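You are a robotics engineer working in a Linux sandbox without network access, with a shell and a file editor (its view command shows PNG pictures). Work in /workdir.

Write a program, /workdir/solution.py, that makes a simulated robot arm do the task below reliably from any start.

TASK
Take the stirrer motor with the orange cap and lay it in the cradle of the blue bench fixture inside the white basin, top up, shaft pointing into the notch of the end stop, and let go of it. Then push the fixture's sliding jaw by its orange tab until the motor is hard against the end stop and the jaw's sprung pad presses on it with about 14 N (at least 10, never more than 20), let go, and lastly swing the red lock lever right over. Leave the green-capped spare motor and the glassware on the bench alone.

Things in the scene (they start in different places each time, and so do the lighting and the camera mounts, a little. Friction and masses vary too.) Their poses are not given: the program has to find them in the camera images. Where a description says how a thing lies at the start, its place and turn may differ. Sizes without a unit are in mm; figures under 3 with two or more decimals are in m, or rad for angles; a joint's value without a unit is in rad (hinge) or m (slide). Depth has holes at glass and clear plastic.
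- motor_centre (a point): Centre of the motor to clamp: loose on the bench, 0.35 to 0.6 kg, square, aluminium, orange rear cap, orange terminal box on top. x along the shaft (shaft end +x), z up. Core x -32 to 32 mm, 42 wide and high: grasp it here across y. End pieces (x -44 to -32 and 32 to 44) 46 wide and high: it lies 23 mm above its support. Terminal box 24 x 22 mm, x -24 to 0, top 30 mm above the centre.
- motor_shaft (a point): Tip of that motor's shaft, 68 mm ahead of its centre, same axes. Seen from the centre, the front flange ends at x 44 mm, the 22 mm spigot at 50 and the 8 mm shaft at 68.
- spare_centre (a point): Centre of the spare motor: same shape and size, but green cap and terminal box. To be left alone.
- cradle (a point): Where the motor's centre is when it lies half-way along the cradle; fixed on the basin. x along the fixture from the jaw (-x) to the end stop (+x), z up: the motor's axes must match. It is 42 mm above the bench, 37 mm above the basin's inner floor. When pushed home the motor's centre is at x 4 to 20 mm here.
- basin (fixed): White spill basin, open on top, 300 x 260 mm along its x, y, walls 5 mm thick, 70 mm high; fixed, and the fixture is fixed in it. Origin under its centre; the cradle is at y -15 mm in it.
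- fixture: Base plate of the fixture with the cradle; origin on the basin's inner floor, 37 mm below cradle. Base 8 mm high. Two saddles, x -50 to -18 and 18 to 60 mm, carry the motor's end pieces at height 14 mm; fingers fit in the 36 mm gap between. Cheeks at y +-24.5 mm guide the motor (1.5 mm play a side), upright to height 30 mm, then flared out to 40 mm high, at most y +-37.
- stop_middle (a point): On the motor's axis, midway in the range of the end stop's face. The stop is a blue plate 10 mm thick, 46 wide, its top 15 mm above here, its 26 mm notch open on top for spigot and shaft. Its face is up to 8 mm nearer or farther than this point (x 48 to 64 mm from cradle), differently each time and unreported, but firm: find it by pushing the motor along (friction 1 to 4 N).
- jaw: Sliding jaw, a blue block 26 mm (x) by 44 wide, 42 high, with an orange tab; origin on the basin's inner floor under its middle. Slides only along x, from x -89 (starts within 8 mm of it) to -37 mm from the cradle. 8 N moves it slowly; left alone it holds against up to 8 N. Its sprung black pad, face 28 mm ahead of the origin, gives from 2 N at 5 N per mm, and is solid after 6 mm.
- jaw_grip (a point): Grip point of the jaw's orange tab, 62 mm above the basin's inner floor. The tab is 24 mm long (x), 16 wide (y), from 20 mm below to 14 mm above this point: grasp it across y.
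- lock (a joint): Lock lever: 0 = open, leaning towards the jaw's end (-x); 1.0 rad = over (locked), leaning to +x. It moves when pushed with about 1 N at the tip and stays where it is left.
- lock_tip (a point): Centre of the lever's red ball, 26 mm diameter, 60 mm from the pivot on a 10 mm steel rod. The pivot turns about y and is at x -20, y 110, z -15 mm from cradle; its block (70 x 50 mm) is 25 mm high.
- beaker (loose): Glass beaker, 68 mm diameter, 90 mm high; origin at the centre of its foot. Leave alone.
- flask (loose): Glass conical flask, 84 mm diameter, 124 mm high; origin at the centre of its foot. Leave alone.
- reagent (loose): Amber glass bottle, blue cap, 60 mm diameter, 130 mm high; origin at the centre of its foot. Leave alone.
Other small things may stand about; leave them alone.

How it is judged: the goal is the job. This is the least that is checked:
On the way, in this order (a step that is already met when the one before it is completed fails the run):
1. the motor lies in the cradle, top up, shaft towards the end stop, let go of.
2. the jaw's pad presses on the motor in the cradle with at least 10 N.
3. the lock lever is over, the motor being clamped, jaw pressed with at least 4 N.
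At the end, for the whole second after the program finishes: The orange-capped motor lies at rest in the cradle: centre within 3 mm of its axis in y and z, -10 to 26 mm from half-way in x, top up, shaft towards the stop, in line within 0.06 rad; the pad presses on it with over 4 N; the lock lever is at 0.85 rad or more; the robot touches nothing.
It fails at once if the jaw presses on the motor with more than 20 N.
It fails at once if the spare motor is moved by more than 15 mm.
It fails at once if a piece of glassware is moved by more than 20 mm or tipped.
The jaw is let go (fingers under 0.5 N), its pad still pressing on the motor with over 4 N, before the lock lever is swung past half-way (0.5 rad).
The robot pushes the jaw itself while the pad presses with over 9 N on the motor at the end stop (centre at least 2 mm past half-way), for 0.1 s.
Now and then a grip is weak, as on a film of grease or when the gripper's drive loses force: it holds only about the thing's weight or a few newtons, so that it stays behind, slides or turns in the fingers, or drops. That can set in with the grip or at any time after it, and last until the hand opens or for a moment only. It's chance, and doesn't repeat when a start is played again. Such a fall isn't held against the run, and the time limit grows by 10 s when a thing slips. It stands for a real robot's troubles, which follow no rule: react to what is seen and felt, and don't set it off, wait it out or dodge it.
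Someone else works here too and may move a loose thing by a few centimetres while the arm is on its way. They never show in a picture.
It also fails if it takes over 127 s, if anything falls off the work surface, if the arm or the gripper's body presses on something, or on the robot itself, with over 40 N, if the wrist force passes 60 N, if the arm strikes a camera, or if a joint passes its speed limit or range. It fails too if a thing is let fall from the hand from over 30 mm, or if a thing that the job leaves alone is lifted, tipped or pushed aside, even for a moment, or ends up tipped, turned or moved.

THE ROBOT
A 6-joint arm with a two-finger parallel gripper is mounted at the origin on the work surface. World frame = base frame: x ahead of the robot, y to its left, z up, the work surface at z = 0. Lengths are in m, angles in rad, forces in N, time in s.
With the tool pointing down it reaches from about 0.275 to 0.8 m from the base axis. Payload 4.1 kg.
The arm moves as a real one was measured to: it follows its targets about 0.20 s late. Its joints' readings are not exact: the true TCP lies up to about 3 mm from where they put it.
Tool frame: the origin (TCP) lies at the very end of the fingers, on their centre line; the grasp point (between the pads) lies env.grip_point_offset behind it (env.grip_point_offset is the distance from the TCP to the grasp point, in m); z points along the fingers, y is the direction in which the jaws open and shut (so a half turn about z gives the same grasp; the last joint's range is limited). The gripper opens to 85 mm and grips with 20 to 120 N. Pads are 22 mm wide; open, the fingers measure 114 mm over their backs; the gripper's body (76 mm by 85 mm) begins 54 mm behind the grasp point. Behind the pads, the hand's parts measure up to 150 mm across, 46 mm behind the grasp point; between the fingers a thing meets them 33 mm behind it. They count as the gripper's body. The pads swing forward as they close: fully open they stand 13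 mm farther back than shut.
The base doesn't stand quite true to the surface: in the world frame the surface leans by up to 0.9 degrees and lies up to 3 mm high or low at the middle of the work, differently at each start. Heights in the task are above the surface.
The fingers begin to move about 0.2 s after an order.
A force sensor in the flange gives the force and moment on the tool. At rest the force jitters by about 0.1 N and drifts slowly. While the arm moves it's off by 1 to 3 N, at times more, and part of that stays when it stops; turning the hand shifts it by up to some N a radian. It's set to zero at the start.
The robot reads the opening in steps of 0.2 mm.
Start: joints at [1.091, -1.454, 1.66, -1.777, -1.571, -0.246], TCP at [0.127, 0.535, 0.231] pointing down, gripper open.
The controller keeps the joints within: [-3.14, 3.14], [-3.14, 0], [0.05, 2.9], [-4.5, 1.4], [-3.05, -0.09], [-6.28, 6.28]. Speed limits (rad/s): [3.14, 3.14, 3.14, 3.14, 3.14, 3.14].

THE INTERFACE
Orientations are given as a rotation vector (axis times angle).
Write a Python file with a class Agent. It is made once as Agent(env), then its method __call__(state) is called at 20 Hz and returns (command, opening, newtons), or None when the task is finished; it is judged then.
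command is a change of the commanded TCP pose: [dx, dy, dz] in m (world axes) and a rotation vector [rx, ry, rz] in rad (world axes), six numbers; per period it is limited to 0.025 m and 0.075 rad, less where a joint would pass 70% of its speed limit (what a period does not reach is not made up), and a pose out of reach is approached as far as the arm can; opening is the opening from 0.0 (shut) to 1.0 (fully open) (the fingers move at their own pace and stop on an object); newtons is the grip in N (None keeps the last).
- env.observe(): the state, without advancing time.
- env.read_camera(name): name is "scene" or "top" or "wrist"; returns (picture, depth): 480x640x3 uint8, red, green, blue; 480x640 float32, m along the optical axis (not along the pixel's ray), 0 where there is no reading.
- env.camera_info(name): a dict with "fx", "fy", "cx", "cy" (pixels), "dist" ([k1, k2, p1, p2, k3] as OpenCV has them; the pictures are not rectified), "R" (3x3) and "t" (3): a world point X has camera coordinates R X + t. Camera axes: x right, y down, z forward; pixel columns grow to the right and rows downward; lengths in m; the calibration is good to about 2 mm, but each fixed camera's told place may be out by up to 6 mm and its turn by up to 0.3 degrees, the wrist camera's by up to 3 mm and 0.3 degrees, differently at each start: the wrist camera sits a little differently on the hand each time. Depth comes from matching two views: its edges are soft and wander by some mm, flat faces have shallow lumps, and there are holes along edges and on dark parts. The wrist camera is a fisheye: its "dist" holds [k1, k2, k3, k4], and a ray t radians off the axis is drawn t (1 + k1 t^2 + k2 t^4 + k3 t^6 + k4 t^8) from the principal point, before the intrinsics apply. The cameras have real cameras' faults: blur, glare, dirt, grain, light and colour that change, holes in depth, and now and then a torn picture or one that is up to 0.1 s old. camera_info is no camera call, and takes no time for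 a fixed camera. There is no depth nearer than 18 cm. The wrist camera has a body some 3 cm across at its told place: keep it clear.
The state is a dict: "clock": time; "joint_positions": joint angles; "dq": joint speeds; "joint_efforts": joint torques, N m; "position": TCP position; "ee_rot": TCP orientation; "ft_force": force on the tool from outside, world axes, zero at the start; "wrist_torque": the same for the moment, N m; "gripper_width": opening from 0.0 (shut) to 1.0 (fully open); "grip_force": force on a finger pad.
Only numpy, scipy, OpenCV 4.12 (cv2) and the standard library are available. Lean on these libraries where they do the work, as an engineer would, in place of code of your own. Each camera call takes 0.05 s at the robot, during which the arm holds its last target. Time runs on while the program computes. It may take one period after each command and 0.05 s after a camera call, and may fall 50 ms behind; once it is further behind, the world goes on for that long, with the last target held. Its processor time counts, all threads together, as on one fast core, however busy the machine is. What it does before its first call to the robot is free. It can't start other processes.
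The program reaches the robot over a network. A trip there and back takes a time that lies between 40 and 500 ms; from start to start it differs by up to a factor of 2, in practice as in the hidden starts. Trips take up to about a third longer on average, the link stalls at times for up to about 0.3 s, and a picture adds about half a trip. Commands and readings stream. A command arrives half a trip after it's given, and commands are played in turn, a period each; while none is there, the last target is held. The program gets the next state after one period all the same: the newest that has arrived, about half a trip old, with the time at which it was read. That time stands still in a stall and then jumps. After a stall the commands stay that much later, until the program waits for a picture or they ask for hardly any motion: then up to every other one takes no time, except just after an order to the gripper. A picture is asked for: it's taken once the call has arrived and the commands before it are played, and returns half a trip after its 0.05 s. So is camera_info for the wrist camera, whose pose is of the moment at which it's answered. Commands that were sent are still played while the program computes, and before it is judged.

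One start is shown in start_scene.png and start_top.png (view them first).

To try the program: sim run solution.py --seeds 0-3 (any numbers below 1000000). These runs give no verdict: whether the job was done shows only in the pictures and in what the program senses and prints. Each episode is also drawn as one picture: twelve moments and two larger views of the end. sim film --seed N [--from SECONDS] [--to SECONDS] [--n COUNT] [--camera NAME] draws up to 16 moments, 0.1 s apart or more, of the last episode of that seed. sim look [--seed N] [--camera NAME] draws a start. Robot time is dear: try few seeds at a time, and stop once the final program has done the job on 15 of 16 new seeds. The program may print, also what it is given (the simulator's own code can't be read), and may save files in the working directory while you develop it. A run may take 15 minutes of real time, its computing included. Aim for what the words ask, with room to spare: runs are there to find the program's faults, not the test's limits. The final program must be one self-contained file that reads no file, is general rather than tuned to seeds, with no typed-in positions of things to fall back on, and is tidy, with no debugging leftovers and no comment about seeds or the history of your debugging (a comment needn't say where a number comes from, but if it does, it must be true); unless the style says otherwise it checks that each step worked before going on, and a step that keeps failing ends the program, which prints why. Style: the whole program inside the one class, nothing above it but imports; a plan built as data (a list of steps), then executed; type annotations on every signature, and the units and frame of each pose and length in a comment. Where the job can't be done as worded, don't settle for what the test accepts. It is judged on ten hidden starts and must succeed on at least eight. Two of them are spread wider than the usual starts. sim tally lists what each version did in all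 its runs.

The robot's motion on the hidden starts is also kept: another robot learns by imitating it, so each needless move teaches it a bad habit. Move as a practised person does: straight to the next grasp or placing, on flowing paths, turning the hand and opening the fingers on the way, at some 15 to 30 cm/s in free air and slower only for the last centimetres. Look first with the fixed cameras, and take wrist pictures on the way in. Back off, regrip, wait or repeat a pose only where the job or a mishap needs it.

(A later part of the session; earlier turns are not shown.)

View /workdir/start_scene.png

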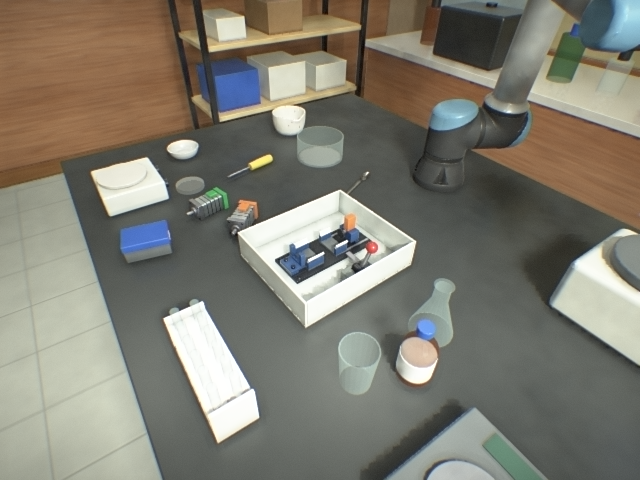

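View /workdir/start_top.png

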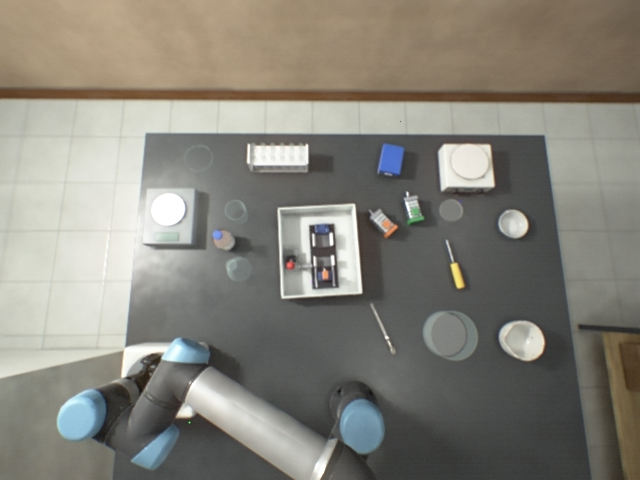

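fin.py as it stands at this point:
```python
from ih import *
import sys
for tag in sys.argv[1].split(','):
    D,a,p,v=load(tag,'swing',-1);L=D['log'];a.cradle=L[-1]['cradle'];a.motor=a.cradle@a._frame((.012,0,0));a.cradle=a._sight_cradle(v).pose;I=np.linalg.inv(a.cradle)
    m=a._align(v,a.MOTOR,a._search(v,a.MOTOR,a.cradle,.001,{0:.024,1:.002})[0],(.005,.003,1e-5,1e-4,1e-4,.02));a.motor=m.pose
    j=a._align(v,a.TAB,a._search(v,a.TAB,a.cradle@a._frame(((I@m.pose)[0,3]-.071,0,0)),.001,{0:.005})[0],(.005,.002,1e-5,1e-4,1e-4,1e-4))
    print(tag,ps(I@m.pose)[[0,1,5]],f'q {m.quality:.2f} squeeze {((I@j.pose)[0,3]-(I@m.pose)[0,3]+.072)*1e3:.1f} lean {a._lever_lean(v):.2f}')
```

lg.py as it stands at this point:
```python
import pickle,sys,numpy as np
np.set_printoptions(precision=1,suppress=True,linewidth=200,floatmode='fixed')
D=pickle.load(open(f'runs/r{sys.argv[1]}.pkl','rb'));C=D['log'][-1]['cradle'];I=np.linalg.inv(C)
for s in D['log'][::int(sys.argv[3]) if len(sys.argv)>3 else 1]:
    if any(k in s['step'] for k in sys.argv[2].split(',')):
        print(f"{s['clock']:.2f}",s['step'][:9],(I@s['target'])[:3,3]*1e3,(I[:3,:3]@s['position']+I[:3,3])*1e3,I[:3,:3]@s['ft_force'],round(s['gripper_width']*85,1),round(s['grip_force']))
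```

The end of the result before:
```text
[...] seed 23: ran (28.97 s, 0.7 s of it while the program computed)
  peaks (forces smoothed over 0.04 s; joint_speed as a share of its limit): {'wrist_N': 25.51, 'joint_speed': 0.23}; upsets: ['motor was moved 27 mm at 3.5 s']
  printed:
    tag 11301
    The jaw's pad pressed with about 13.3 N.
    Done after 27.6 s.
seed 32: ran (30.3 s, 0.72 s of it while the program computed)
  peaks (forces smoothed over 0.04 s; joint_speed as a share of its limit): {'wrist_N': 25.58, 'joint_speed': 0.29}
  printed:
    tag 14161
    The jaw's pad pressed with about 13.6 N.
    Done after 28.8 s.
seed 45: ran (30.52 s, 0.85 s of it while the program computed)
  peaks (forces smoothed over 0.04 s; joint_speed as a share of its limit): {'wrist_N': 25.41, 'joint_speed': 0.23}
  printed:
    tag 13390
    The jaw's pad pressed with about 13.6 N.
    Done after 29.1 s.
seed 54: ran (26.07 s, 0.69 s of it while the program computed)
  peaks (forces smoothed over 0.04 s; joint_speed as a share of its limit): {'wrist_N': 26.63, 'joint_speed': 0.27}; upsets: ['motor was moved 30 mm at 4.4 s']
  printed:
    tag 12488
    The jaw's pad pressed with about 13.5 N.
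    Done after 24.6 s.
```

```bash
cd /workdir; python3 sm.py 10948,11743,11301,14161,13390,12488 | grep -v 'swing\|find b\|final' | cut -c1-170; python3 fin.py 10948,11743,11301,14161,13390,12488; python3 - <<'E'
import pickle,numpy as np,cv2
o=np.full((900,1400,3),255,'u1')
for j,tag in enumerate((10948,14161,12488)):
    L=pickle.load(open(f'/workdir/runs/r{tag}.pkl','rb'))['log'];t=np.array([s['clock'] for s in L]);P=np.array([s['position'] for s in L]);F=np.array([s['ft_force'] for s in L])
    t,i=np.unique(t,return_index=True);P=P[i];v=np.linalg.norm(np.gradient(P,t,axis=0),axis=1);y0=290+300*j
    for y,c in((v*900,(200,0,0)),(P[:,2]*1000,(0,150,0)),(np.array([s['gripper_width'] for s in L])[i]*85,(0,0,200))):
        cv2.polylines(o,[np.c_[t*46,y0-y].astype('i4')],False,c,1)
    g=[k for k in i if L[k]['step']=='grasp motor' and L[k]['grip_force']<1];print(tag,'max force change on the way down',np.abs(F[g]-F[g[0]]).max().round(1))
cv2.imwrite('/workdir/m.png',o)
E
```

View /workdir/m.png

```text
== 10948 grasp (0.0, -0.004, 0.042, 0.057, 0.0) held [-0.1  0.7 -2.2] end 25.3167
  5.3 approach  M 0.76/83 [-254.7 -266.8  -20.1   -0.0    0.0   10.7]
  9.8 lay motor M 0.61/76 [ 0.8  3.3 70.3 -0.0  0.1 -0.6] | B 0.96/103 [ 0.0  0.0  0.0 -0.0 -0.0  0.0]
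  14.1 grasp tab M 0.76/118 [-0.8  0.8 -0.6 -0.0 -0.0 -0.2]
  touch at [-1.2  0.1  0.9] peak [-3.8  0.6 17.6]
  push 7.1s travel 26.9 slide 8.6 late 9.7 first [0.0 0.6 0.4] max [-23.0  -0.4   9.2]
== 11743 grasp (0.0, -0.012, 0.042, 0.057, 0.0) held [  0.0  -1.3 -12.0] end 25.375
  5.6 approach  M 0.68/76 [  22.8 -194.8  -18.1   -0.1    0.0   25.3] | B 0.69/79 [-1.7 -0.4  0.8 -0.0  0.0  0.0]
  9.8 lay motor M 0.50/58 [-3.0  0.4 74.3 -0.0  0.1  0.1] | M 0.52/61 [-3.5  0.9 72.5 -0.0 -0.8  0.0] | M 0.51/60 [-3.5  0.9 72.3 -0.0 -1.1  0.0] | M 0.51/60 [-3.6  0.9 7
  14.4 grasp tab M 0.79/123 [-0.6  0.7 -0.2  0.1 -0.2  0.0]
  touch at [-1.2 -0.0  1.4] peak [-2.5  0.1 15.5]
  push 6.8s travel 22.8 slide 9.6 late 9.6 first [-0.0 -0.1 -0.2] max [-22.8  -1.9  10.3]
== 11301 grasp (-0.011, 0.0225, 0.022, 0.037, 0.0) held [11.7  0.2 18.0] end 27.1583
  5.2 approach  M 0.67/79 [  67.8 -162.9  -18.6   -0.0   -0.0    9.8] | B 0.65/54 [-0.9 -0.3  0.9 -0.0 -0.0 -0.2]
  12.1 lay motor M 0.62/66 [-1.5 -1.0 74.5 -0.0  0.0 -0.2] | B 0.91/101 [ 0.0  0.0  0.0 -0.0  0.0 -0.0]
  16.3 grasp tab M 0.79/124 [-1.6  0.9  0.7 -0.1  0.4  0.3]
  touch at [-1.1 -0.0  1.1] peak [-4.7 -0.7 19.6]
  push 6.6s travel 23.7 slide 8.4 late 9.2 first [-0.0  0.1 -0.1] max [-22.6  -2.1  11.7]
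== 14161 grasp (0.0, 0.0075, 0.042, 0.057, 0.0) held [-0.2 -0.5  8.3] end 28.3
  5.5 approach  M 0.73/81 [  54.1 -179.9  -17.4   -0.0    0.0   18.6] | B 0.76/78 [-1.2 -0.0  1.7  0.0  0.0  0.0]
  9.7 lay motor M 0.60/73 [-2.7 -0.1 74.3 -0.0  0.1  0.0] | B 0.94/101 [ 0.0  0.0  0.0 -0.0 -0.0  0.0]
  14.8 grasp tab M 0.76/118 [-0.5  0.3 -0.1 -0.1 -0.1 -0.0]
  touch at [-1.2 -0.0  0.9] peak [-6.3 -0.3 20.7]
  push 9.3s travel 30.1 slide 9.2 late 10.5 first [-0.6 -0.3 -0.0] max [-23.3  -1.7  11.4]
== 13390 grasp (0.0, -0.004, 0.042, 0.057, 0.0) held [-0.7 -0.7 -2.1] end 28.4
  6.5 approach  M 0.68/72 [  70.3 -204.0  -19.1   -0.0   -0.1   13.5] | B 0.64/48 [-1.4 -1.2  1.2 -0.0 -0.0 -0.1]
  11.1 lay motor M 0.50/57 [-3.5 -0.8 72.8  0.0  0.1 -0.1] | M 0.52/62 [-2.9 -1.0 74.5  0.0  0.8 -0.1] | M 0.52/61 [-2.2 -1.2 74.8  0.0 -0.3 -0.1] | M 0.52/60 [-3.1 -0.9 
  16.7 grasp tab M 0.80/126 [ 0.3  0.2 -0.2 -0.0 -0.2  0.0]
  touch at [-1.2  0.1 -0.5] peak [-5.3  1.1 20.4]
  push 6.8s travel 19.5 slide 9.7 late 9.9 first [ 0.3  0.1 -0.3] max [-23.2   0.4  11.2]
== 12488 grasp (0.0, -0.012, 0.042, 0.057, 0.0) held [  0.9  -0.7 -10.9] end 24.0583
  5.8 approach  M 0.65/62 [-151.4 -198.2  -18.8   -0.1    0.0    1.6] | B 0.72/94 [-0.6  1.1  0.6 -0.0  0.0  0.2]
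  10.4 lay motor M 0.53/64 [-0.9  1.4 73.2 -0.0  0.1  0.2] | B 0.89/97 [ 0.0 -0.0  0.0 -0.0 -0.0  0.0]
  14.6 grasp tab M 0.84/134 [-1.8  0.5 -0.0 -0.1 -0.1 -0.2]
  touch at [-1.1 -0.0 18.4] peak [-6.3 -1.2 29.3]
  push 5.3s travel 16.5 slide 9.5 late 9.5 first [ 0.1  0.4 -0.1] max [-23.5  -2.7  11.8]
10948 [15.51  0.53  0.06] q 0.63 squeeze 1.1 lean 0.52
11743 [13.81  1.36  0.1 ] q 0.67 squeeze 1.2 lean 0.50
11301 [11.56  0.72 -0.06] q 0.69 squeeze 0.9 lean 0.51
14161 [18.6   0.53  0.04] q 0.65 squeeze 1.1 lean 0.50
13390 [12.7   0.4  -0.03] q 0.65 squeeze 1.1 lean 0.52
12488 [6.53 1.21 0.03] q 0.62 squeeze 1.2 lean 0.50
10948 max force change on the way down 1.2
14161 max force change on the way down 1.8
12488 max force change on the way down 1.1
```

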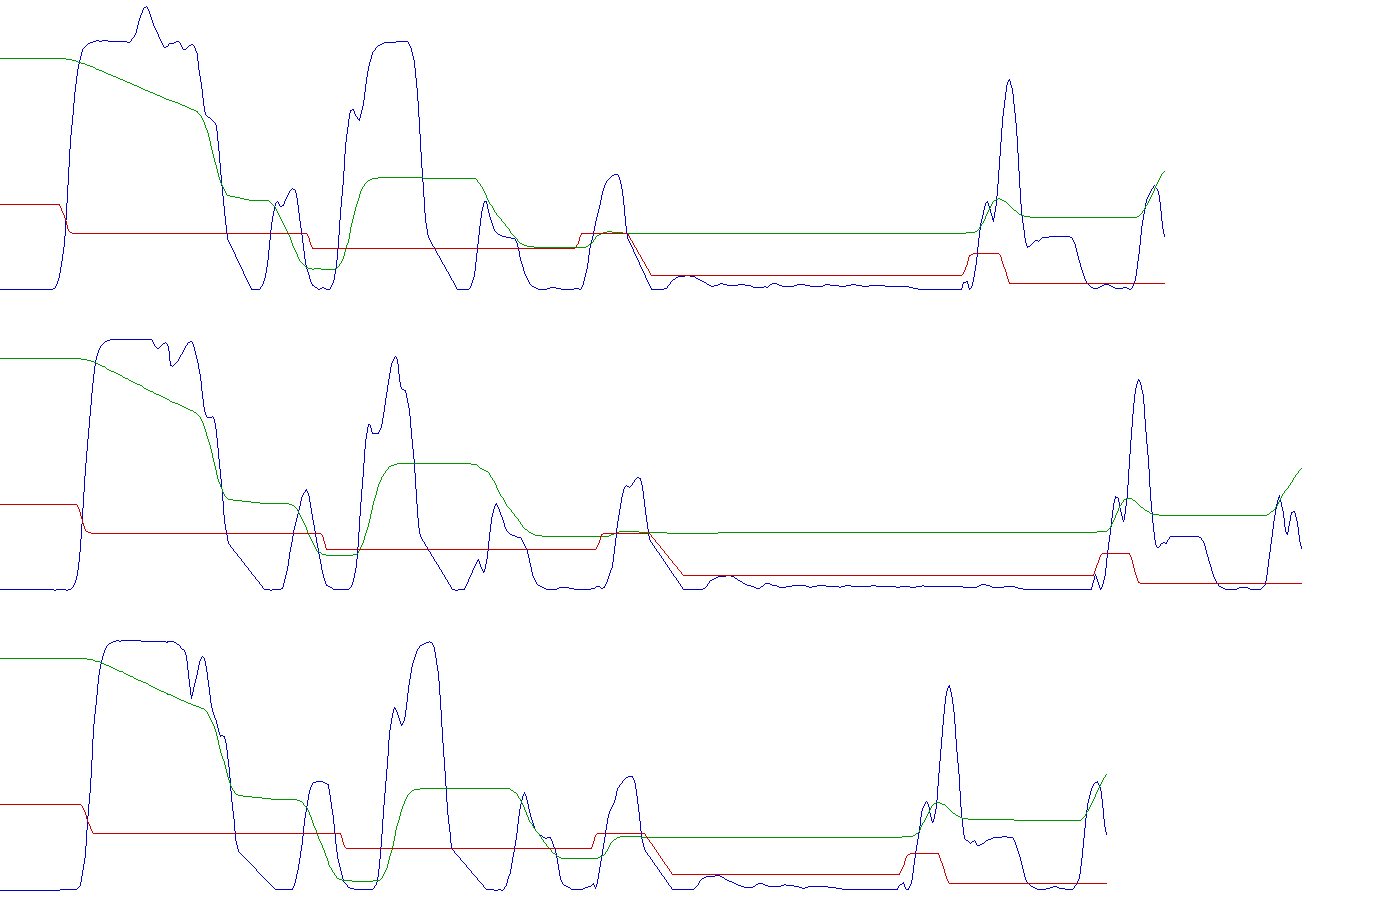

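```bash
cd /workdir && python3 lg.py 12488 lay 1 2>&1 | head -90; sim tally
```

```bash
cd /workdir && sed -n 1,480p solution.py
```

```bash
cd /workdir && sed -n 481,1000p solution.py
```

```text
9.29 lay motor [-1.6  1.2 62.6] [-65.3 -85.3  62.6] [-3.4  4.7 -2.9] 41.2 45
9.34 lay motor [-1.6  1.2 62.6] [-57.0 -74.3  62.6] [-3.2  4.8 -3.3] 41.2 45
9.39 lay motor [-1.6  1.2 62.6] [-48.7 -63.3  62.7] [-3.0  4.7 -2.7] 41.2 45
9.44 lay motor [-1.6  1.2 62.6] [-40.5 -52.4  62.7] [-3.7  5.0 -3.9] 41.2 45
9.49 lay motor [-1.6  1.2 62.6] [-32.7 -41.8  62.7] [-3.2  5.3 -3.4] 41.2 45
9.53 lay motor [-1.6  1.2 62.6] [-27.7 -35.2  62.6] [-3.8  5.2 -3.2] 41.2 45
9.57 lay motor [-1.6  1.2 62.6] [-21.1 -26.1  62.6] [-3.2  5.5 -3.8] 41.2 45
9.62 lay motor [-1.6  1.2 62.6] [-15.5 -18.3  62.5] [-3.1  5.7 -4.2] 41.2 45
9.68 lay motor [-1.6  1.2 62.6] [-10.5 -11.2  62.4] [-3.6  5.7 -4.6] 41.2 45
9.73 lay motor [-1.6  1.2 62.6] [-7.5 -6.9 62.4] [-3.6  5.8 -4.3] 41.2 45
9.78 lay motor [-1.6  1.2 62.6] [-5.4 -3.9 62.3] [-3.8  5.3 -4.2] 41.2 45
9.82 lay motor [-1.6  1.1 61.7] [-4.3 -2.3 62.3] [-4.0  5.4 -3.8] 41.2 45
10.57 lay motor [-1.6  0.9 58.6] [-1.8  1.2 62.2] [-4.2  4.7 -4.0] 41.2 45
10.62 lay motor [-1.7  0.6 53.1] [-1.8  1.2 62.3] [-4.3  5.0 -4.0] 41.2 45
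10.70 lay motor [-1.8  0.2 46.8] [-1.8  1.2 62.2] [-4.2  4.9 -3.9] 41.2 45
10.75 lay motor [-1.8 -0.2 40.1] [-1.8  1.2 62.2] [-4.2  4.9 -3.8] 41.2 45
10.80 lay motor [-1.9 -0.5 33.3] [-1.8  1.2 62.2] [-4.3  4.9 -4.0] 41.2 45
10.85 lay motor [-1.9 -0.7 27.6] [-1.8  1.2 62.2] [-4.3  4.8 -3.9] 41.2 45
10.90 lay motor [-1.9 -0.7 23.8] [-1.8  1.2 62.3] [-4.2  5.0 -4.1] 41.2 45
10.95 lay motor [-1.9 -0.7 21.0] [-1.8  1.2 62.2] [-4.2  4.8 -4.0] 41.2 45
11.00 lay motor [-1.9 -0.7 18.1] [-1.8  1.2 62.2] [-4.2  4.9 -3.7] 41.2 45
11.05 lay motor [-1.9 -0.7 15.2] [-1.8  1.1 61.8] [-4.4  4.8 -3.5] 41.2 45
11.09 lay motor [-1.9 -0.7 12.3] [-1.8  1.1 61.0] [-4.2  4.9 -3.7] 41.2 45
11.11 lay motor [-1.9 -0.7  9.4] [-1.8  1.1 60.7] [-4.4  5.0 -3.9] 41.2 45
11.11 lay motor [-1.9 -0.7  6.5] [-1.8  1.1 60.7] [-4.4  5.0 -3.9] 41.2 45
11.23 lay motor [-1.9 -0.7  3.6] [-1.8  0.9 56.9] [-4.0  4.8 -2.6] 41.2 45
11.30 lay motor [-1.9 -0.7  0.7] [-1.7  0.6 52.0] [-4.2  4.7 -2.6] 41.2 45
11.35 lay motor [-1.9 -0.7 -2.2] [-1.7  0.3 47.1] [-3.3  5.4 -2.6] 41.2 45
11.39 lay motor [-1.9 -0.7 -5.1] [-1.8  0.1 42.6] [-3.6  5.6 -3.3] 41.2 45
11.44 lay motor [-1.9 -0.7 -7.6] [-1.9 -0.2 37.2] [-3.5  5.6 -3.8] 41.2 45
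11.49 lay motor [-1.9 -0.7 -9.0] [-2.0 -0.4 32.3] [-3.9  5.0 -3.4] 41.2 45
11.53 lay motor [-1.9 -0.7 -9.4] [-2.1 -0.5 28.7] [-4.2  5.2 -3.2] 41.2 45
11.57 lay motor [-1.9 -0.7 -9.4] [-2.1 -0.5 26.0] [-4.6  5.1 -3.1] 41.2 45
11.62 lay motor [-1.9 -0.7 -9.4] [-2.1 -0.6 22.4] [-3.9  5.3 -3.8] 41.2 45
11.67 lay motor [-1.9 -0.7 -9.4] [-2.1 -0.6 19.1] [-3.9  5.2 -3.8] 41.2 45
11.70 lay motor [-1.9 -0.7 -9.4] [-2.1 -0.7 17.0] [-3.8  5.4 -3.7] 41.2 45
11.75 lay motor [-1.9 -0.7 -9.4] [-2.1 -0.7 13.9] [-4.2  5.5 -3.4] 41.2 45
11.80 lay motor [-1.9 -0.7 -9.4] [-2.1 -0.7 10.9] [-3.7  5.4 -3.4] 41.2 45
11.86 lay motor [-1.9 -0.7 -9.4] [-2.0 -0.8  7.5] [-3.8  3.6  1.5] 41.2 45
11.91 lay motor [-1.9 -0.7 -9.4] [-2.0 -1.0  4.7] [-4.0  2.1 -2.3] 41.2 45
11.96 lay motor [-1.9 -0.7 -9.4] [-2.1 -1.0  1.6] [-4.6  3.0 -2.8] 41.2 45
12.02 lay motor [-1.9 -0.7 -9.4] [-2.1 -1.0 -1.6] [-4.0  2.6 -2.6] 41.2 45
12.07 lay motor [-1.9 -0.7 -9.4] [-2.1 -1.0 -4.1] [-4.3  2.5 -3.1] 41.2 45
12.12 lay motor [-1.9 -0.7 -9.4] [-2.2 -1.0 -6.0] [-4.1  2.4 -3.1] 41.2 45
12.16 lay motor [-1.9 -0.7 -9.4] [-2.2 -1.0 -7.2] [-4.4  2.6 -3.0] 41.2 45
12.21 lay motor [-1.9 -0.7 -7.5] [-1.7 -1.0 -7.5] [-6.8  3.6 13.5] 41.2 47
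12.26 lay motor [-1.9 -0.7 -7.5] [-1.3 -1.0 -7.6] [-8.7  3.8 19.9] 41.2 47
12.35 lay motor [-1.9 -0.7 -7.5] [-1.0 -1.0 -7.7] [-9.4  3.9 23.8] 41.2 48
12.40 lay motor [-1.9 -0.7 -7.5] [-0.9 -1.0 -7.7] [-9.7  4.0 24.7] 41.2 48
12.43 lay motor [-1.9 -0.7 -7.5] [-0.9 -1.0 -7.7] [-9.9  3.9 25.1] 41.2 48
12.47 lay motor [-1.9 -0.7 -7.5] [-0.9 -1.0 -7.7] [-9.7  4.0 25.6] 41.2 48
versions 1-6: 12 runs
version 7, dev.py: 3 runs, on seeds 3-5; peak wrist force 26 N, highest fall 0 mm, largest shift of a thing to be left alone 0 mm
version 8, dev.py: 8 runs, on seeds 6-13; peak wrist force 26 N, highest fall 0 mm, largest shift of a thing to be left alone 0 mm
version 9, dev.py: 1 runs, on seeds 4; peak wrist force 25 N, highest fall 0 mm, largest shift of a thing to be left alone 0 mm
version 10, dev.py: 1 runs, on seeds 5; peak wrist force 13 N, highest fall 17 mm, largest shift of a thing to be left alone 0 mm
version 11, dev.py: 1 runs, on seeds 6; peak wrist force 14 N, highest fall 60 mm, largest shift of a thing to be left alone 0 mm
version 12, dev.py: 1 runs, on seeds 7; peak wrist force 11 N, highest fall 35 mm, largest shift of a thing to be left alone 0 mm
version 13, dev.py: 1 runs, on seeds 10; peak wrist force 25 N, highest fall 43 mm, largest shift of a thing to be left alone 0 mm
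version 14, dev.py: 1 runs, on seeds 5; peak wrist force 13 N, highest fall 24 mm, largest shift of a thing to be left alone 0 mm
version 15, dev.py: 1 runs, on seeds 6; peak wrist force 25 N, highest fall 60 mm, largest shift of a thing to be left alone 0 mm
version 16, dev.py: 1 runs, on seeds 7; peak wrist force 25 N, highest fall 29 mm, largest shift of a thing to be left alone 0 mm
version 17, dev.py: 1 runs, on seeds 12; peak wrist force 34 N, highest fall 0 mm, largest shift of a thing to be left alone 0 mm
version 18, dev.py: 6 runs, on seeds 14,19,23,32,45,54; peak wrist force 27 N, highest fall 0 mm, largest shift of a thing to be left alone 0 mm
The program as it stands hasn't run.
```

```text
from collections import Counter, deque
from itertools import combinations, product
from operator import attrgetter
from typing import Any, Callable, Generator, Iterator, NamedTuple, Optional, Sequence

import cv2
import numpy as np
from scipy.optimize import least_squares
from scipy.spatial.transform import Rotation


class Agent:
    """Lays the orange-capped motor in the fixture, clamps it and throws the lock lever.

    Units are m, rad, N and s throughout, except in the tables of boxes, which are written in mm.
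    A pose is a 4x4 matrix, in the world frame unless its comment says otherwise. Frames:
      cradle: origin at the cradle point, x towards the end stop, z up
      motor:  origin at its centre, x along the shaft, z through the terminal box
      tool:   origin at the TCP, z along the fingers, y along the jaws, x towards the camera
    """

    Order = tuple[np.ndarray, float, Optional[float]]

    class Setback(Exception):
        """A step did not work; `resume` names the step with which to go on."""

        def __init__(self, why: str, resume: str) -> None:
            super().__init__(why)
            self.resume = resume

    class Step(NamedTuple):
        name: str
        action: Callable[[], Optional[Iterator]]
        tries: int

    class Leg(NamedTuple):
        goal: np.ndarray              # TCP pose, world
        speed: float                  # m/s
        gap: Optional[float] = None   # m between the pads, set once the leg before is over

    class Grasp(NamedTuple):
        x: float                      # m along the motor from its centre: middle of the pads
        tip_z: float                  # m from its centre towards its upper face: fingertips
        width: float                  # m of motor between the pads
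        gap: float                    # m between the pads on the way down
        turn: float = 0.0             # rad by which the hand is turned from closing across the motor

    class View(NamedTuple):
        planes: np.ndarray            # brightness, orangeness, redness per pixel
        depth: np.ndarray             # m along the optical axis
        matrix: np.ndarray            # intrinsics, pixels
        dist: np.ndarray
        pose: np.ndarray              # camera pose, world
        hand: np.ndarray              # TCP pose when the picture was taken, world

    class Fit(NamedTuple):
        pose: np.ndarray              # world
        quality: float                # share of the expected edges that were found
        evidence: float               # edge samples found beyond what chance gives

    class Shape(NamedTuple):
        boxes: np.ndarray             # (n, 2, 3) low and high corners, m, own frame
        looks: tuple                  # per box: picture plane, and +1 lighter / -1 darker than
        #                               its surroundings, 0 either, None not to be fitted
        solids: np.ndarray            # the boxes, same frame, that can hide its edges
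        spacing: float                # pixels between the samples on an edge

    BRIGHT, ORANGE, RED = range(3)
    # The twelve edges of a box, as pairs of corners (0 low, 1 high, per axis).
    BOX_EDGES = np.array([pair for pair in combinations(product(range(2), repeat=3), 2)
                          if np.abs(np.subtract(*pair)).sum() == 1])

    # Motor frame: cap, terminal box (a little less, for its rounded edges), flange, shaft, spigot, core.
    MOTOR_BODY = np.array([[(-44, -23, -23), (-32, 23, 23)], [(-24, -10.7, 21), (-0.5, 10.7, 30)],
                           [(32, -23, -23), (44, 23, 23)], [(50, -3.5, -3.5), (68, 3.5, 3.5)],
                           [(44, -10, -10), (50, 10, 10)], [(-32, -21, -21), (32, 21, 21)]]) / 1000
    # Motor frame: the dark bands on the four faces of the core.
    BANDS = np.array([[(x0, *low), (x1, *high)] for x0, x1 in ((-19, -17), (-7, -5), (5, 7), (17, 19), (29, 35))
                      for low, high in (((-18, 21), (18, 21)), ((-18, -21), (18, -21)),
                                        ((21, -18), (21, 18)), ((-21, -18), (-21, 18)))]) / 1000
    MOTOR = Shape(np.vstack([MOTOR_BODY, BANDS]),
                  ((ORANGE, 1), (ORANGE, 1), (BRIGHT, 0), (BRIGHT, 0), None, None, *[(BRIGHT, -1)] * len(BANDS)),
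                  MOTOR_BODY, 4.0)
    # Cradle frame: the four walls; the basin's hull and the fixture's base plate.
    WALLS = np.array([[(-150, -115, -42), (150, -110, 28)], [(-150, 140, -42), (150, 145, 28)],
                      [(-150, -115, -42), (-145, 145, 28)], [(145, -115, -42), (150, 145, 28)]]) / 1000
    BASIN = Shape(np.array([[(-150, -115, -42), (150, 145, 28)], [(-125, -45, -37), (100, 45, -29)]]) / 1000,
                  ((BRIGHT, 1), (BRIGHT, -1)), WALLS, 6.0)
    # Cradle frame: what stands up in the basin: cheeks, end stop, open jaw, tab, lever's block, lever.
    FIXTURE = np.array([*([(x0, y, -29), (x1, y + 12.5, 3)] for x0, x1 in ((-50, -18), (18, 60)) for y in (-37, 24.5)),
                        [(48, -23, -29), (74, 23, 15)], [(-102, -22, -29), (-68, 22, 5)],
                        [(-101, -8, 5), (-69, 8, 39)], [(-55, 85, -37), (15, 135, -12)],
                        [(-62, 97, -12), (-15, 123, 51)]]) / 1000
    # Jaw frame (the cradle frame moved along x to the jaw's middle): the tab.
    TAB_BODY = np.array([[(-12, -8, 5), (12, 8, 39)]]) / 1000
    TAB = Shape(TAB_BODY, ((ORANGE, 1),), TAB_BODY, 2.0)

    # In order of preference: deep on the core, shallow on it, and, hard by a wall, on the terminal box.
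    BOX_GRASP = Grasp(-0.011, 0.0225, 0.022, 0.037)
    GRASPS = [Grasp(0.0, -0.012, 0.042, 0.057), Grasp(0.0, -0.004, 0.042, 0.057),
              Grasp(0.0, 0.002, 0.042, 0.057), Grasp(0.0, 0.0075, 0.042, 0.057),
              BOX_GRASP, BOX_GRASP._replace(gap=0.032), Grasp(-0.012, 0.0245, 0.024, 0.040, np.pi / 2)]
    # For a motor that has fallen over: shallow on the core, ahead of the terminal box.
    FALLEN_GRASPS = [Grasp(0.017, 0.0075, 0.042, 0.057), Grasp(0.017, 0.011, 0.042, 0.053)]
    TOPPLE = 0.96                     # rad of roll after which a motor set down falls on to its next face

    # Cradle frame, m.
    BASIN_MIDDLE = np.array([0.0, 0.015, -0.042])
    LAY_X = -0.001                    # motor's centre: clear of pad and end stop at their nearest
    JAW_START_X, JAW_DOUBT = -0.085, 0.004    # middle and half-width of the range in which the jaw starts
    JAW_HOME_X = (-0.068, -0.052)     # range in which its pad first squeezes the motor on the stop
    TAB_TIP_Z = 0.013                 # fingertips on the tab, clear of the jaw's block
    PIVOT = np.array([-0.020, 0.110, -0.015])
    LEVER_LENGTH, BALL_RADIUS = 0.060, 0.013
    LEVER_LEAN = 0.52                 # rad from upright at either end of its travel

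    # Heights above the bench, m.
    MOTOR_Z = 0.023                   # centre of a motor lying on it
    TRANSIT_Z = 0.170                 # TCP, above the glassware
    CARRY_Z = 0.115                   # motor's centre, its underside 22 mm above the walls

    # Gaps between the pads and sizes, m.
    FULL_GAP, MOTOR_GAP, TAB_GAP, LEVER_GAP = 0.085, 0.057, 0.036, 0.006
    HELD_TRIM = -0.0005               # along the tool's y: measured bias of the fit to the held motor
    TAB_WIDTH, PAD_HALF_WIDTH = 0.016, 0.011

    INNER_REACH = 0.29                    # m from the base axis that the TCP keeps to
    PERIOD = 0.05                         # s
    FAST, NEAR, SLOW = 0.28, 0.13, 0.06   # m/s
    ACCELERATION = 0.6                    # m/s^2
    TURN_RATE = 0.9                       # rad/s
    MOTOR_GRIP, TAB_GRIP = 35.0, 60.0     # N; the motor gives in the fingers if it is knocked
    CLAMP = 14.0                          # N on the jaw's pad
    JAW_DRAG = 8.0                        # N that slide the jaw
    PAD_RATE = 5000.0                     # N/m
    ARM_GIVE = 0.0013                     # m by which the arm yields, roughly, under the full push
    TIME_LIMIT = 120.0                    # s

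    DOWN = np.diag([1.0, -1.0, -1.0, 1.0])   # tool pose in the frame of a thing held from above

    def __init__(self, env: Any) -> None:
        self.env = env
        self.plan = [
            self.Step("find basin", self._find_basin, 4),
            self.Step("find motor", self._find_motor, 6),
            self.Step("approach motor", self._approach_motor, 6),
            self.Step("grasp motor", self._grasp_motor, 4),
            self.Step("carry motor", self._carry_motor, 4),
            self.Step("lay motor", self._lay_motor, 5),
            self.Step("grasp tab", self._grasp_tab, 4),
            self.Step("push jaw", self._push_jaw, 4),
            self.Step("swing lever", self._swing_lever, 3),
        ]
        self.failures: Counter = Counter()
        self.state: dict = {}
        self.forces: deque = deque(maxlen=4)    # latest readings, N, world axes
        self.free_force = np.zeros(3)           # N, world axes: the reading just before gripping the tab
        self.target = self.home = np.eye(4)     # commanded TCP pose, and the one at the start
        self.gap = self.FULL_GAP                # commanded gap, m
        self.grip = self.MOTOR_GRIP             # commanded grip, N
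        self.lens: dict = {}                    # the wrist camera's calibration
        self.mount = np.eye(4)                  # its pose, tool frame
        self.sight_y = 0.0                      # m, tool frame: where it sees the middle of the jaws
        self.camera = "top"                     # the fixed camera in use
        self.overview: Optional[Agent.View] = None    # its picture with the basin empty
        self.overview_cradle = np.eye(4)        # cradle pose as that camera has it
        self.clutter = np.empty((0, 3))         # m, cradle frame: surfaces seen round the motor
        self.structure = self._lattice(np.vstack([self.WALLS, self.FIXTURE]))   # m, cradle frame
        self.cradle = np.eye(4)
        self.motor = np.eye(4)
        self.start_spot: Optional[np.ndarray] = None  # motor pose on the bench when first approached
        self.grasp = self.GRASPS[0]
        self.held = np.eye(4)                   # motor pose, tool frame
        self.jaw_x = self.JAW_START_X           # m, cradle frame
        self.orders = self._execute()

    def __call__(self, state: dict) -> Optional[Order]:
        self.state = state
        self.forces.append(np.array(state["ft_force"]))
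        return next(self.orders, None)

    def _execute(self) -> Iterator[Order]:
        """Runs the plan; after a setback it goes on with the step that the setback names."""
        self.target = self.home = self._hand()
        names = [step.name for step in self.plan]
        index = 0
        while index < len(self.plan):
            step = self.plan[index]
            if self.state["clock"] > self.TIME_LIMIT:
                print(f"Giving up before '{step.name}': out of time.")
                return
            try:
                yield from step.action() or ()
                index += 1
            except self.Setback as setback:
                self.failures[step.name] += 1
                print(f"{self.state['clock']:.1f} s, {step.name}: {setback}")
                if self.failures[step.name] >= step.tries:
                    print(f"Giving up: '{step.name}' failed {step.tries} times.")
                    return
                index = names.index(setback.resume)
        print(f"Done after {self.state['clock']:.1f} s.")

    # ------------------------------------------------------------------ steps

    def _find_basin(self) -> None:
        """Finds the bench and the basin's rim in a fixed camera's depth: the top one, else the other."""
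        self.lens = self.env.camera_info("wrist")
        self.mount = np.linalg.inv(self._hand()) @ self._camera_pose(self.lens)
        self.camera = ("top", "scene")[sum(self.failures.values()) % 2]
        view = self._picture(self.camera)
        cloud = self._cloud(view)
        cloud = cloud[(view.depth > 0) & (np.linalg.norm(cloud[..., :2], axis=2) < 0.9)]
        bench = self._bench(cloud)
        points = self._apply(np.linalg.inv(bench), cloud)       # bench frame
        rim = points[(points[:, 2] > 0.05) & (points[:, 2] < 0.08)]     # m: about as high as the walls
        cell, reach = 0.008, 0.9                                # m: the raster's cell and half-width
        raster = np.histogram2d(rim[:, 0], rim[:, 1], int(2 * reach / cell), [(-reach, reach)] * 2)[0]
        raster = (raster > 0).astype(np.float32)
        axis = np.arange(-27, 28) * cell
        grid = np.stack(np.meshgrid(axis, axis, [0.0], indexing="ij"), axis=-1).reshape(-1, 3)
        matches = []
        for yaw in np.arange(0.0, np.pi, 0.06):
            off = self._distance(self._apply(self._frame(self.BASIN_MIDDLE * (1, 1, 0), (0, 0, -yaw)), grid),
                                 self.WALLS)
            kernel = np.exp(-(off / cell) ** 2) - 0.4 * np.exp(-(off / (2.5 * cell)) ** 2)
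            score = cv2.filter2D(raster, -1, kernel.reshape(len(axis), -1).astype(np.float32))
            _, peak, _, (column, row) = cv2.minMaxLoc(score)
            matches.append((peak, (np.array([row, column]) + 0.5) * cell - reach, yaw))
        _, middle, yaw = matches[np.argmax([match[0] for match in matches])]
        # The tab and the lever's ball, the tallest things inside, are at the jaw's end.
        local = self._apply(np.linalg.inv(self._frame((*middle, 0), (0, 0, yaw))), points)
        tall = local[(np.abs(local[:, 0]) < 0.125) & (np.abs(local[:, 1]) < 0.11) & (local[:, 2] > 0.062)]
        if len(tall) < 10:
            raise self.Setback("no basin with a fixture in the picture", "find basin")
        yaw += np.pi * (np.median(tall[:, 0]) > 0)
        guess = bench @ self._frame((*middle, 0), (0, 0, yaw)) @ self._frame(-self.BASIN_MIDDLE)
        fit = self._align(view, self.BASIN, guess, (0.01, 0.01, 1e-4, 1e-4, 1e-4, 0.05))
        if fit.quality < 0.3:
            raise self.Setback("the basin's outline does not match the picture", "find basin")
        self.overview, self.overview_cradle, self.cradle = view, fit.pose, fit.pose

    def _find_motor(self) -> Iterator[Order]:
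        """Finds the motor in the first picture or, after a setback, in a new one with the arm aside."""
        view, begun = self.overview, self.target is not self.home
        if begun:
            clear = self._at_height(self.target, max(self.TRANSIT_Z, self._height(self.target)))
            yield from self._move([self.Leg(clear, self.FAST), *self._transit(clear, self.home)])
            view = self._picture(self.camera)
        points = self._apply(np.linalg.inv(self.overview_cradle), self._cloud(view))    # cradle frame
        motor = self._locate_motor(view, points)
        if motor is None or abs(motor[2, 0]) > 0.75:
            raise self.Setback("no orange-capped motor is seen lying anywhere", "find motor" if begun else "find basin")
        self.motor = self.cradle @ motor
< truncated lines 255-257 >
...elf) -> Iterator[Order]:
        """Goes to just above the motor and sees with the wrist camera where it now lies."""
        on_bench = self._on_bench(self.motor)
        # m, motor frame: a little behind it, so that the fingers do not hide it from the camera.
        hover = self._upper_face(self.motor) @ self._frame((-0.02, 0, 0.062 if on_bench else 0.085)) @ self.DOWN
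        legs = [self.Leg(hover, self.FAST, self.MOTOR_GAP)]
        if np.linalg.norm(hover[:2, 3] - self.target[:2, 3]) > 0.12:
            legs[:0] = self._transit(self.target, self._at_height(hover, self.TRANSIT_Z))
        elif self._height(self.target) < self._height(hover) - 0.01:
            legs.insert(0, self.Leg(self._at_height(self.target, self._height(hover)), self.NEAR))
        yield from self._move(legs)
        view = yield from self._look()
        if on_bench:
            self.cradle = self._shifted(self.cradle, self._sight_bench(view) * self.cradle[:3, 2])
            self.motor = self._at_height(self.motor, self.MOTOR_Z)
            guess = self._search(view, self.MOTOR, self.motor, 0.008, {0: 0.064, 1: 0.064, 5: 0.7})[0]
            guess = self._search(view, self.MOTOR, guess, 0.002, {0: 0.008, 1: 0.008, 5: 0.18})[0]
            fit = self._align(view, self.MOTOR, guess, (0.01, 0.01, 0.0005, 0.003, 0.003, 0.1))
        else:
            spans = {0: 0.009, 1: 0.009, 2: 0.009, 3: 0.14, 4: 0.07, 5: 0.07}
            guesses = self._search(view, self.MOTOR, self.motor, 0.003, spans)
            fit = self._best_fit(view, guesses[:4], (0.005, 0.005, 0.005, 0.1, 0.05, 0.05))
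        if fit.quality < 0.35 or not self._is_orange(view, fit.pose):
            again = self.failures["approach motor"] % 2 == 0
            raise self.Setback("the motor is not seen under the hand", "approach motor" if again else "find motor")
        self.motor = fit.pose
        if self.start_spot is None:
            self.start_spot = fit.pose
        if self._distance(self._apply(np.linalg.inv(self.cradle), self.motor[None, :3, 3]), self.WALLS)[0] < 0.13:
            fit = self._sight_cradle(view)      # the basin may be in the hand's way: place it exactly
            if fit.quality > 0.4:
                self.cradle = fit.pose
        if self._in_cradle(self.motor):
            raise self.Setback("the motor already lies in the cradle as it should", "grasp tab")

    def _grasp_motor(self) -> Iterator[Order]:
        """Goes down round the motor as deep as there is room, and closes the fingers on it."""
        face = self._upper_face(self.motor)
        top_up = face[:3, 2] @ self.motor[:3, 2] > 0.5
        grasps = self.GRASPS if top_up else self.FALLEN_GRASPS
        poses = [face @ self._frame((grasp.x, 0, grasp.tip_z), (0, 0, grasp.turn)) @ self.DOWN for grasp in grasps]
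        # A turned grasp costs a second one, so it counts only where the others have next to no room.
        rooms = [min(self._room(pose, grasp.gap), 0.001 if grasp.turn else 0.004) for pose, grasp in zip(poses, grasps)]
        if max(rooms) <= 0:
            raise self.Setback("no room for the fingers beside the motor", "approach motor")
        self.grasp, pose = grasps[np.argmax(rooms)], poses[np.argmax(rooms)]
        inward, self.gap = pose[:3, 2], self.grasp.gap
        above = self._shifted(pose, (self.grasp.tip_z - 0.055) * inward)    # fingertips 0.055 m over its centre
        if self.grasp.tip_z < self.MOTOR_BODY[1, 0, 2]:
            yield from self._move([self.Leg(above, self.NEAR), self.Leg(pose, self.NEAR)])
        else:       # the terminal box is low: feel for the motor's top and stay just above it
            yield from self._move([self.Leg(above, self.NEAR),
                                   self.Leg(self._shifted(pose, -0.002 * inward), self.NEAR)])
            yield from self._touch(inward, 0.009, self._force(), lead=0.002)
            yield from self._move([self.Leg(self._shifted(self.target, -0.0015 * inward), self.SLOW)])
        if not (yield from self._close(self.MOTOR_GRIP, self.grasp.width)):
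            yield from self._release(self.grasp.gap)
            raise self.Setback("the fingers have no firm hold of the motor", "approach motor")
        self.held = np.linalg.inv(pose) @ self.motor
        self.held[2, 3] += (pose[:3, 3] - self._hand()[:3, 3]) @ inward
        if self.grasp.turn or not top_up:
            yield from self._put_on_bench()
            raise self.Setback("the motor had to go back on the bench for a proper grasp", "find motor")

    def _carry_motor(self) -> Iterator[Order]:
        """Lifts the motor over the wall to above the cradle."""
        to_hand = np.linalg.inv(self.held)
        lifted = self._at_height(self.target @ self.held, self.CARRY_Z)
        over = self._at_height(self.cradle @ self._frame((self.LAY_X, 0, 0)), self.CARRY_Z)
        yield from self._keep_hold(self._move([self.Leg(lifted @ to_hand, self.FAST),
                                               self.Leg(over @ to_hand, self.FAST)]))

    def _lay_motor(self) -> Iterator[Order]:
        """Sees motor and cradle in one picture, lowers the one into the other and lets go."""
        view = yield from self._keep_hold(self._look())
        motor = self._sight_held(view)
        self.motor, held = motor.pose, np.linalg.inv(view.hand) @ motor.pose
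        cradle = self._sight_cradle(view)
        if motor.quality < 0.3 or cradle.quality < 0.55 or abs(held[1, 3]) > 0.006:
            raise self.Setback("motor and cradle are not both seen clearly", "lay motor")
        held[1, 3] += self.HELD_TRIM
        self.cradle, self.held, self.sight_y = cradle.pose, held, held[1, 3]
        # Motor poses along the cradle (m), of which one should leave the fingers room between the saddles.
        seats = [self.cradle @ self._frame((self.LAY_X + x, 0, 0)) for x in (0.0, -0.002, 0.002, -0.005)]
        rooms = [min(self._room(seat @ np.linalg.inv(held), self.MOTOR_GAP), 0.004) for seat in seats]
        if max(rooms) < 0.002:
            yield from self._put_on_bench()
            raise self.Setback("the motor had shifted in the fingers too far to be laid", "approach motor")
        if not (yield from self._set_down(seats[np.argmax(rooms)])):
            raise self.Setback("the motor did not come to rest where it should", "carry motor")
        yield from self._release(self.MOTOR_GAP)

    def _grasp_tab(self) -> Iterator[Order]:
        """Draws the open fingers back to the tab and, while they close, checks how the motor lies."""
        grasp = self._tool_at(self.jaw_x, 0.0, self.TAB_TIP_Z)
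        legs = [self.Leg(grasp, self.NEAR)]
        if self._height(self.target) < self._height(grasp) - 0.002:
            legs.insert(0, self.Leg(self._at_height(self.target, self._height(grasp) + 0.003), self.NEAR))
        yield from self._move(legs)
        self.gap, self.grip = 0.0, self.TAB_GRIP
        view = yield from self._look()
        self.free_force = self._force()
        motor = self._sight_laid(view)
        if motor.quality < 0.45 or not self._in_cradle(motor.pose):
            yield from self._release(self.MOTOR_GAP)
            again = self.failures["grasp tab"] % 2 == 0
            raise self.Setback("the motor is not seen lying in the cradle", "grasp tab" if again else "find motor")
        if not (yield from self._close(self.TAB_GRIP, self.TAB_WIDTH)):
            yield from self._release(self.TAB_GAP)
            raise self.Setback("the fingers have no firm hold of the tab", "grasp tab")

    def _push_jaw(self) -> Iterator[Order]:
        """Pushes the jaw until its pad presses with CLAMP, and lets go.

        The pad's force is the push less the jaw's own drag. Readings are late, so wherever the end
        stop may be, the command leads the measured hand only by what the pad's spring has left to give.
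        """
        origin, axes = self.target, self.cradle[:3, :3]
        free_run = self.JAW_HOME_X[0] - self.jaw_x - self.JAW_DOUBT      # m of travel before it can be home
        farthest = self.JAW_HOME_X[1] - self.jaw_x + self.JAW_DOUBT + 0.005    # m of travel at the most
        offset = np.zeros(3)        # m from origin, cradle axes
        # N that the pad may already bear unfelt: its preload, or what the jaw has held since an earlier push.
        unfelt = self.JAW_DRAG if self.failures["push jaw"] else 2.0
        sliding, peak, settled, deadline = [], 0.0, 0, self.state["clock"] + 30.0
        while settled < 5:
            force = axes.T @ (self._force(2) - self.free_force)
            moved = axes[:, 0] @ (self._hand()[:3, 3] - origin[:3, 3])
            push, peak = -force[0], max(peak, -force[0])
            if 0.0015 < moved < 0.006:
                sliding.append(push)
            pad = push - np.clip(np.median(sliding or [self.JAW_DRAG]), self.JAW_DRAG - 1, self.JAW_DRAG + 1)
            slips = push < peak - 5 or (moved > 0.003 and push < 0.7 * self.JAW_DRAG)
            if slips or moved > farthest or self.state["clock"] > deadline or not self._holds(self.TAB_WIDTH):
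                yield from self._release(self.TAB_GAP)
                self.jaw_x = self._sight_jaw((yield from self._look()))
                raise self.Setback("the jaw does not follow the fingers", "grasp tab")
            if pad > self.CLAMP - 1:
                settled += 1
            elif abs(force[1]) < 25 or pad > 6:
                safe = moved + self.ARM_GIVE + (self.CLAMP - 1 - max(pad, unfelt)) / self.PAD_RATE
                offset[0] += np.clip(max(safe - offset[0], 0.2 * (free_run - offset[0])), 0.00003, 0.0008)
            if pad < 6:     # give way to what the slide does not allow
                offset[1:] = np.clip(offset[1:] + 2.5e-6 * force[1:], -0.003, 0.003)
            yield self._order(self._shifted(origin, axes @ offset))
        yield from self._release(self.TAB_GAP)
        if moved < free_run - 0.002:
            self.jaw_x += moved
            raise self.Setback("the jaw is held up short of the end stop", "grasp tab")
        print(f"The jaw's pad pressed with about {pad:.1f} N.")

    def _swing_lever(self) -> Iterator[Order]:
        """Pushes the ball over with the side of the fingers until the lever meets its stop."""
        start, end = self._ball(-self.LEVER_LEAN), self._ball(self.LEVER_LEAN)
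        reach = self.BALL_RADIUS + self.PAD_HALF_WIDTH      # m from the TCP to the ball's centre
        tip_z = start[2] - 0.007                            # m, cradle frame: just below the ball's centre
        behind = self._tool_at(start[0] - reach - 0.014, start[1], tip_z)
        over = self._tool_at(end[0] - reach, end[1], tip_z)
        clear = self._at_height(self.target, max(0.095, self._height(self.target)))     # m: above the tab
        yield from self._move([self.Leg(clear, self.NEAR), self.Leg(behind, self.FAST, self.LEVER_GAP),
                               self.Leg(over, self.SLOW)])
        yield from self._touch(self.cradle[:3, 0], 0.007, self.free_force, lead=0.0025)
        yield from self._move([self.Leg(self._shifted(self.target, self.cradle[:3, :3] @ (-0.03, 0, 0.05)),
                                        self.NEAR)])
        lean = self._lever_lean((yield from self._look()))
        if lean is None or lean < self.LEVER_LEAN - 0.08:
            raise self.Setback("the lever is not seen right over", "swing lever")

    # --------------------------------------------------------------- handling

    def _keep_hold(self, orders: Generator) -> Generator:
        """Passes `orders` on for as long as the motor is between the fingers."""
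        while self._holds(self.grasp.width):
            try:
                yield next(orders)
            except StopIteration as finish:
                return finish.value
        stayed = self._on_bench(self.motor) and np.linalg.norm(self._hand()[:2, 3] - self.motor[:2, 3]) < 0.05
        if (yield from self._close(self.MOTOR_GRIP, self.BOX_GRASP.width)):
            self.grasp, self.held[2, 3] = self.BOX_GRASP, self.BOX_GRASP.tip_z
            raise self.Setback("the motor slid down and hangs by its terminal box", "carry motor")
        yield from self._release(self.MOTOR_GAP)
        raise self.Setback("the motor slipped out of the fingers", "approach motor" if stayed else "find motor")

    def _set_down(self, seat: np.ndarray) -> Generator:
        """Lowers the held motor to the world pose `seat`; returns whether it was felt to touch down there."""
        goal, up, zero = seat @ np.linalg.inv(self.held), self.cradle[:3, 2], self._force()
        legs = [self.Leg(self._shifted(goal, 0.042 * up), self.NEAR),       # m: still above the end stop
                self.Leg(self._shifted(goal, 0.0015 * up), self.SLOW)]
        for order in self._keep_hold(self._move(legs)):
            yield order
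            if (self._force(2) - zero) @ up > 12:
                yield self._order(self._shifted(self.target, ((self._hand() - self.target)[:3, 3] @ up) * up))
                return False
        touched = yield from self._keep_hold(self._touch(-up, 0.010, zero))
        return touched and (self._hand() - goal)[:3, 3] @ up < 0.007

    def _put_on_bench(self) -> Iterator[Order]:
        """Takes the held motor to a clear place on the bench; a fallen one is tipped towards top up."""
        to_hand, motor = np.linalg.inv(self.held), self.target @ self.held
        relative = np.linalg.inv(self._upper_face(motor)) @ motor
        roll = np.arctan2(relative[2, 1], relative[2, 2])       # rad, a multiple of a quarter turn
        tip = np.sign(roll) * self.TOPPLE * (abs(roll) > 0.1)
        height = self.MOTOR_Z * (np.cos(tip) + abs(np.sin(tip)))
        resting = self._frame((0, 0, height - self.MOTOR_Z), (roll - tip, 0, 0))
        spot = self._clear_spot(resting @ to_hand)
        legs = [self.Leg(self._at_height(pose, self.CARRY_Z) @ to_hand, self.FAST)
                for pose in (motor, spot @ self._frame(turn=(roll, 0, 0)), spot @ resting)]
        self.motor = motor
        yield from self._keep_hold(self._move(legs))
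        yield from self._arrive()
        yield from self._set_down(spot @ resting)
        yield from self._release(self.grasp.width + 0.009)
        yield from self._move([self.Leg(self.target @ self._frame((0, 0, -0.05)), self.SLOW)])
        self.motor = spot

    def _clear_spot(self, hand: np.ndarray) -> np.ndarray:
        """World pose, near the motor's first place, with room for it and for the hand (pose relative to it)."""
        standing = np.vstack([self.structure, self.clutter[self.clutter[:, 2] > self.BASIN_MIDDLE[2]]])
        x, y, _ = (np.linalg.inv(self.cradle) @ self.start_spot)[:3, 3]     # m, cradle frame
        spots, merits = [], []
        for dx, dy, yaw in product((0, -0.05, 0.05), (0, -0.05, 0.05, -0.1), (0, -0.6, 0.6)):
            spot = self._frame((x + dx, y + dy, self.BASIN_MIDDLE[2] + self.MOTOR_Z), (0, 0, yaw))
            space = np.linalg.norm(standing[:, :2] - spot[:2, 3], axis=1).min() - 0.07
            if space > 0 or not spots:
```

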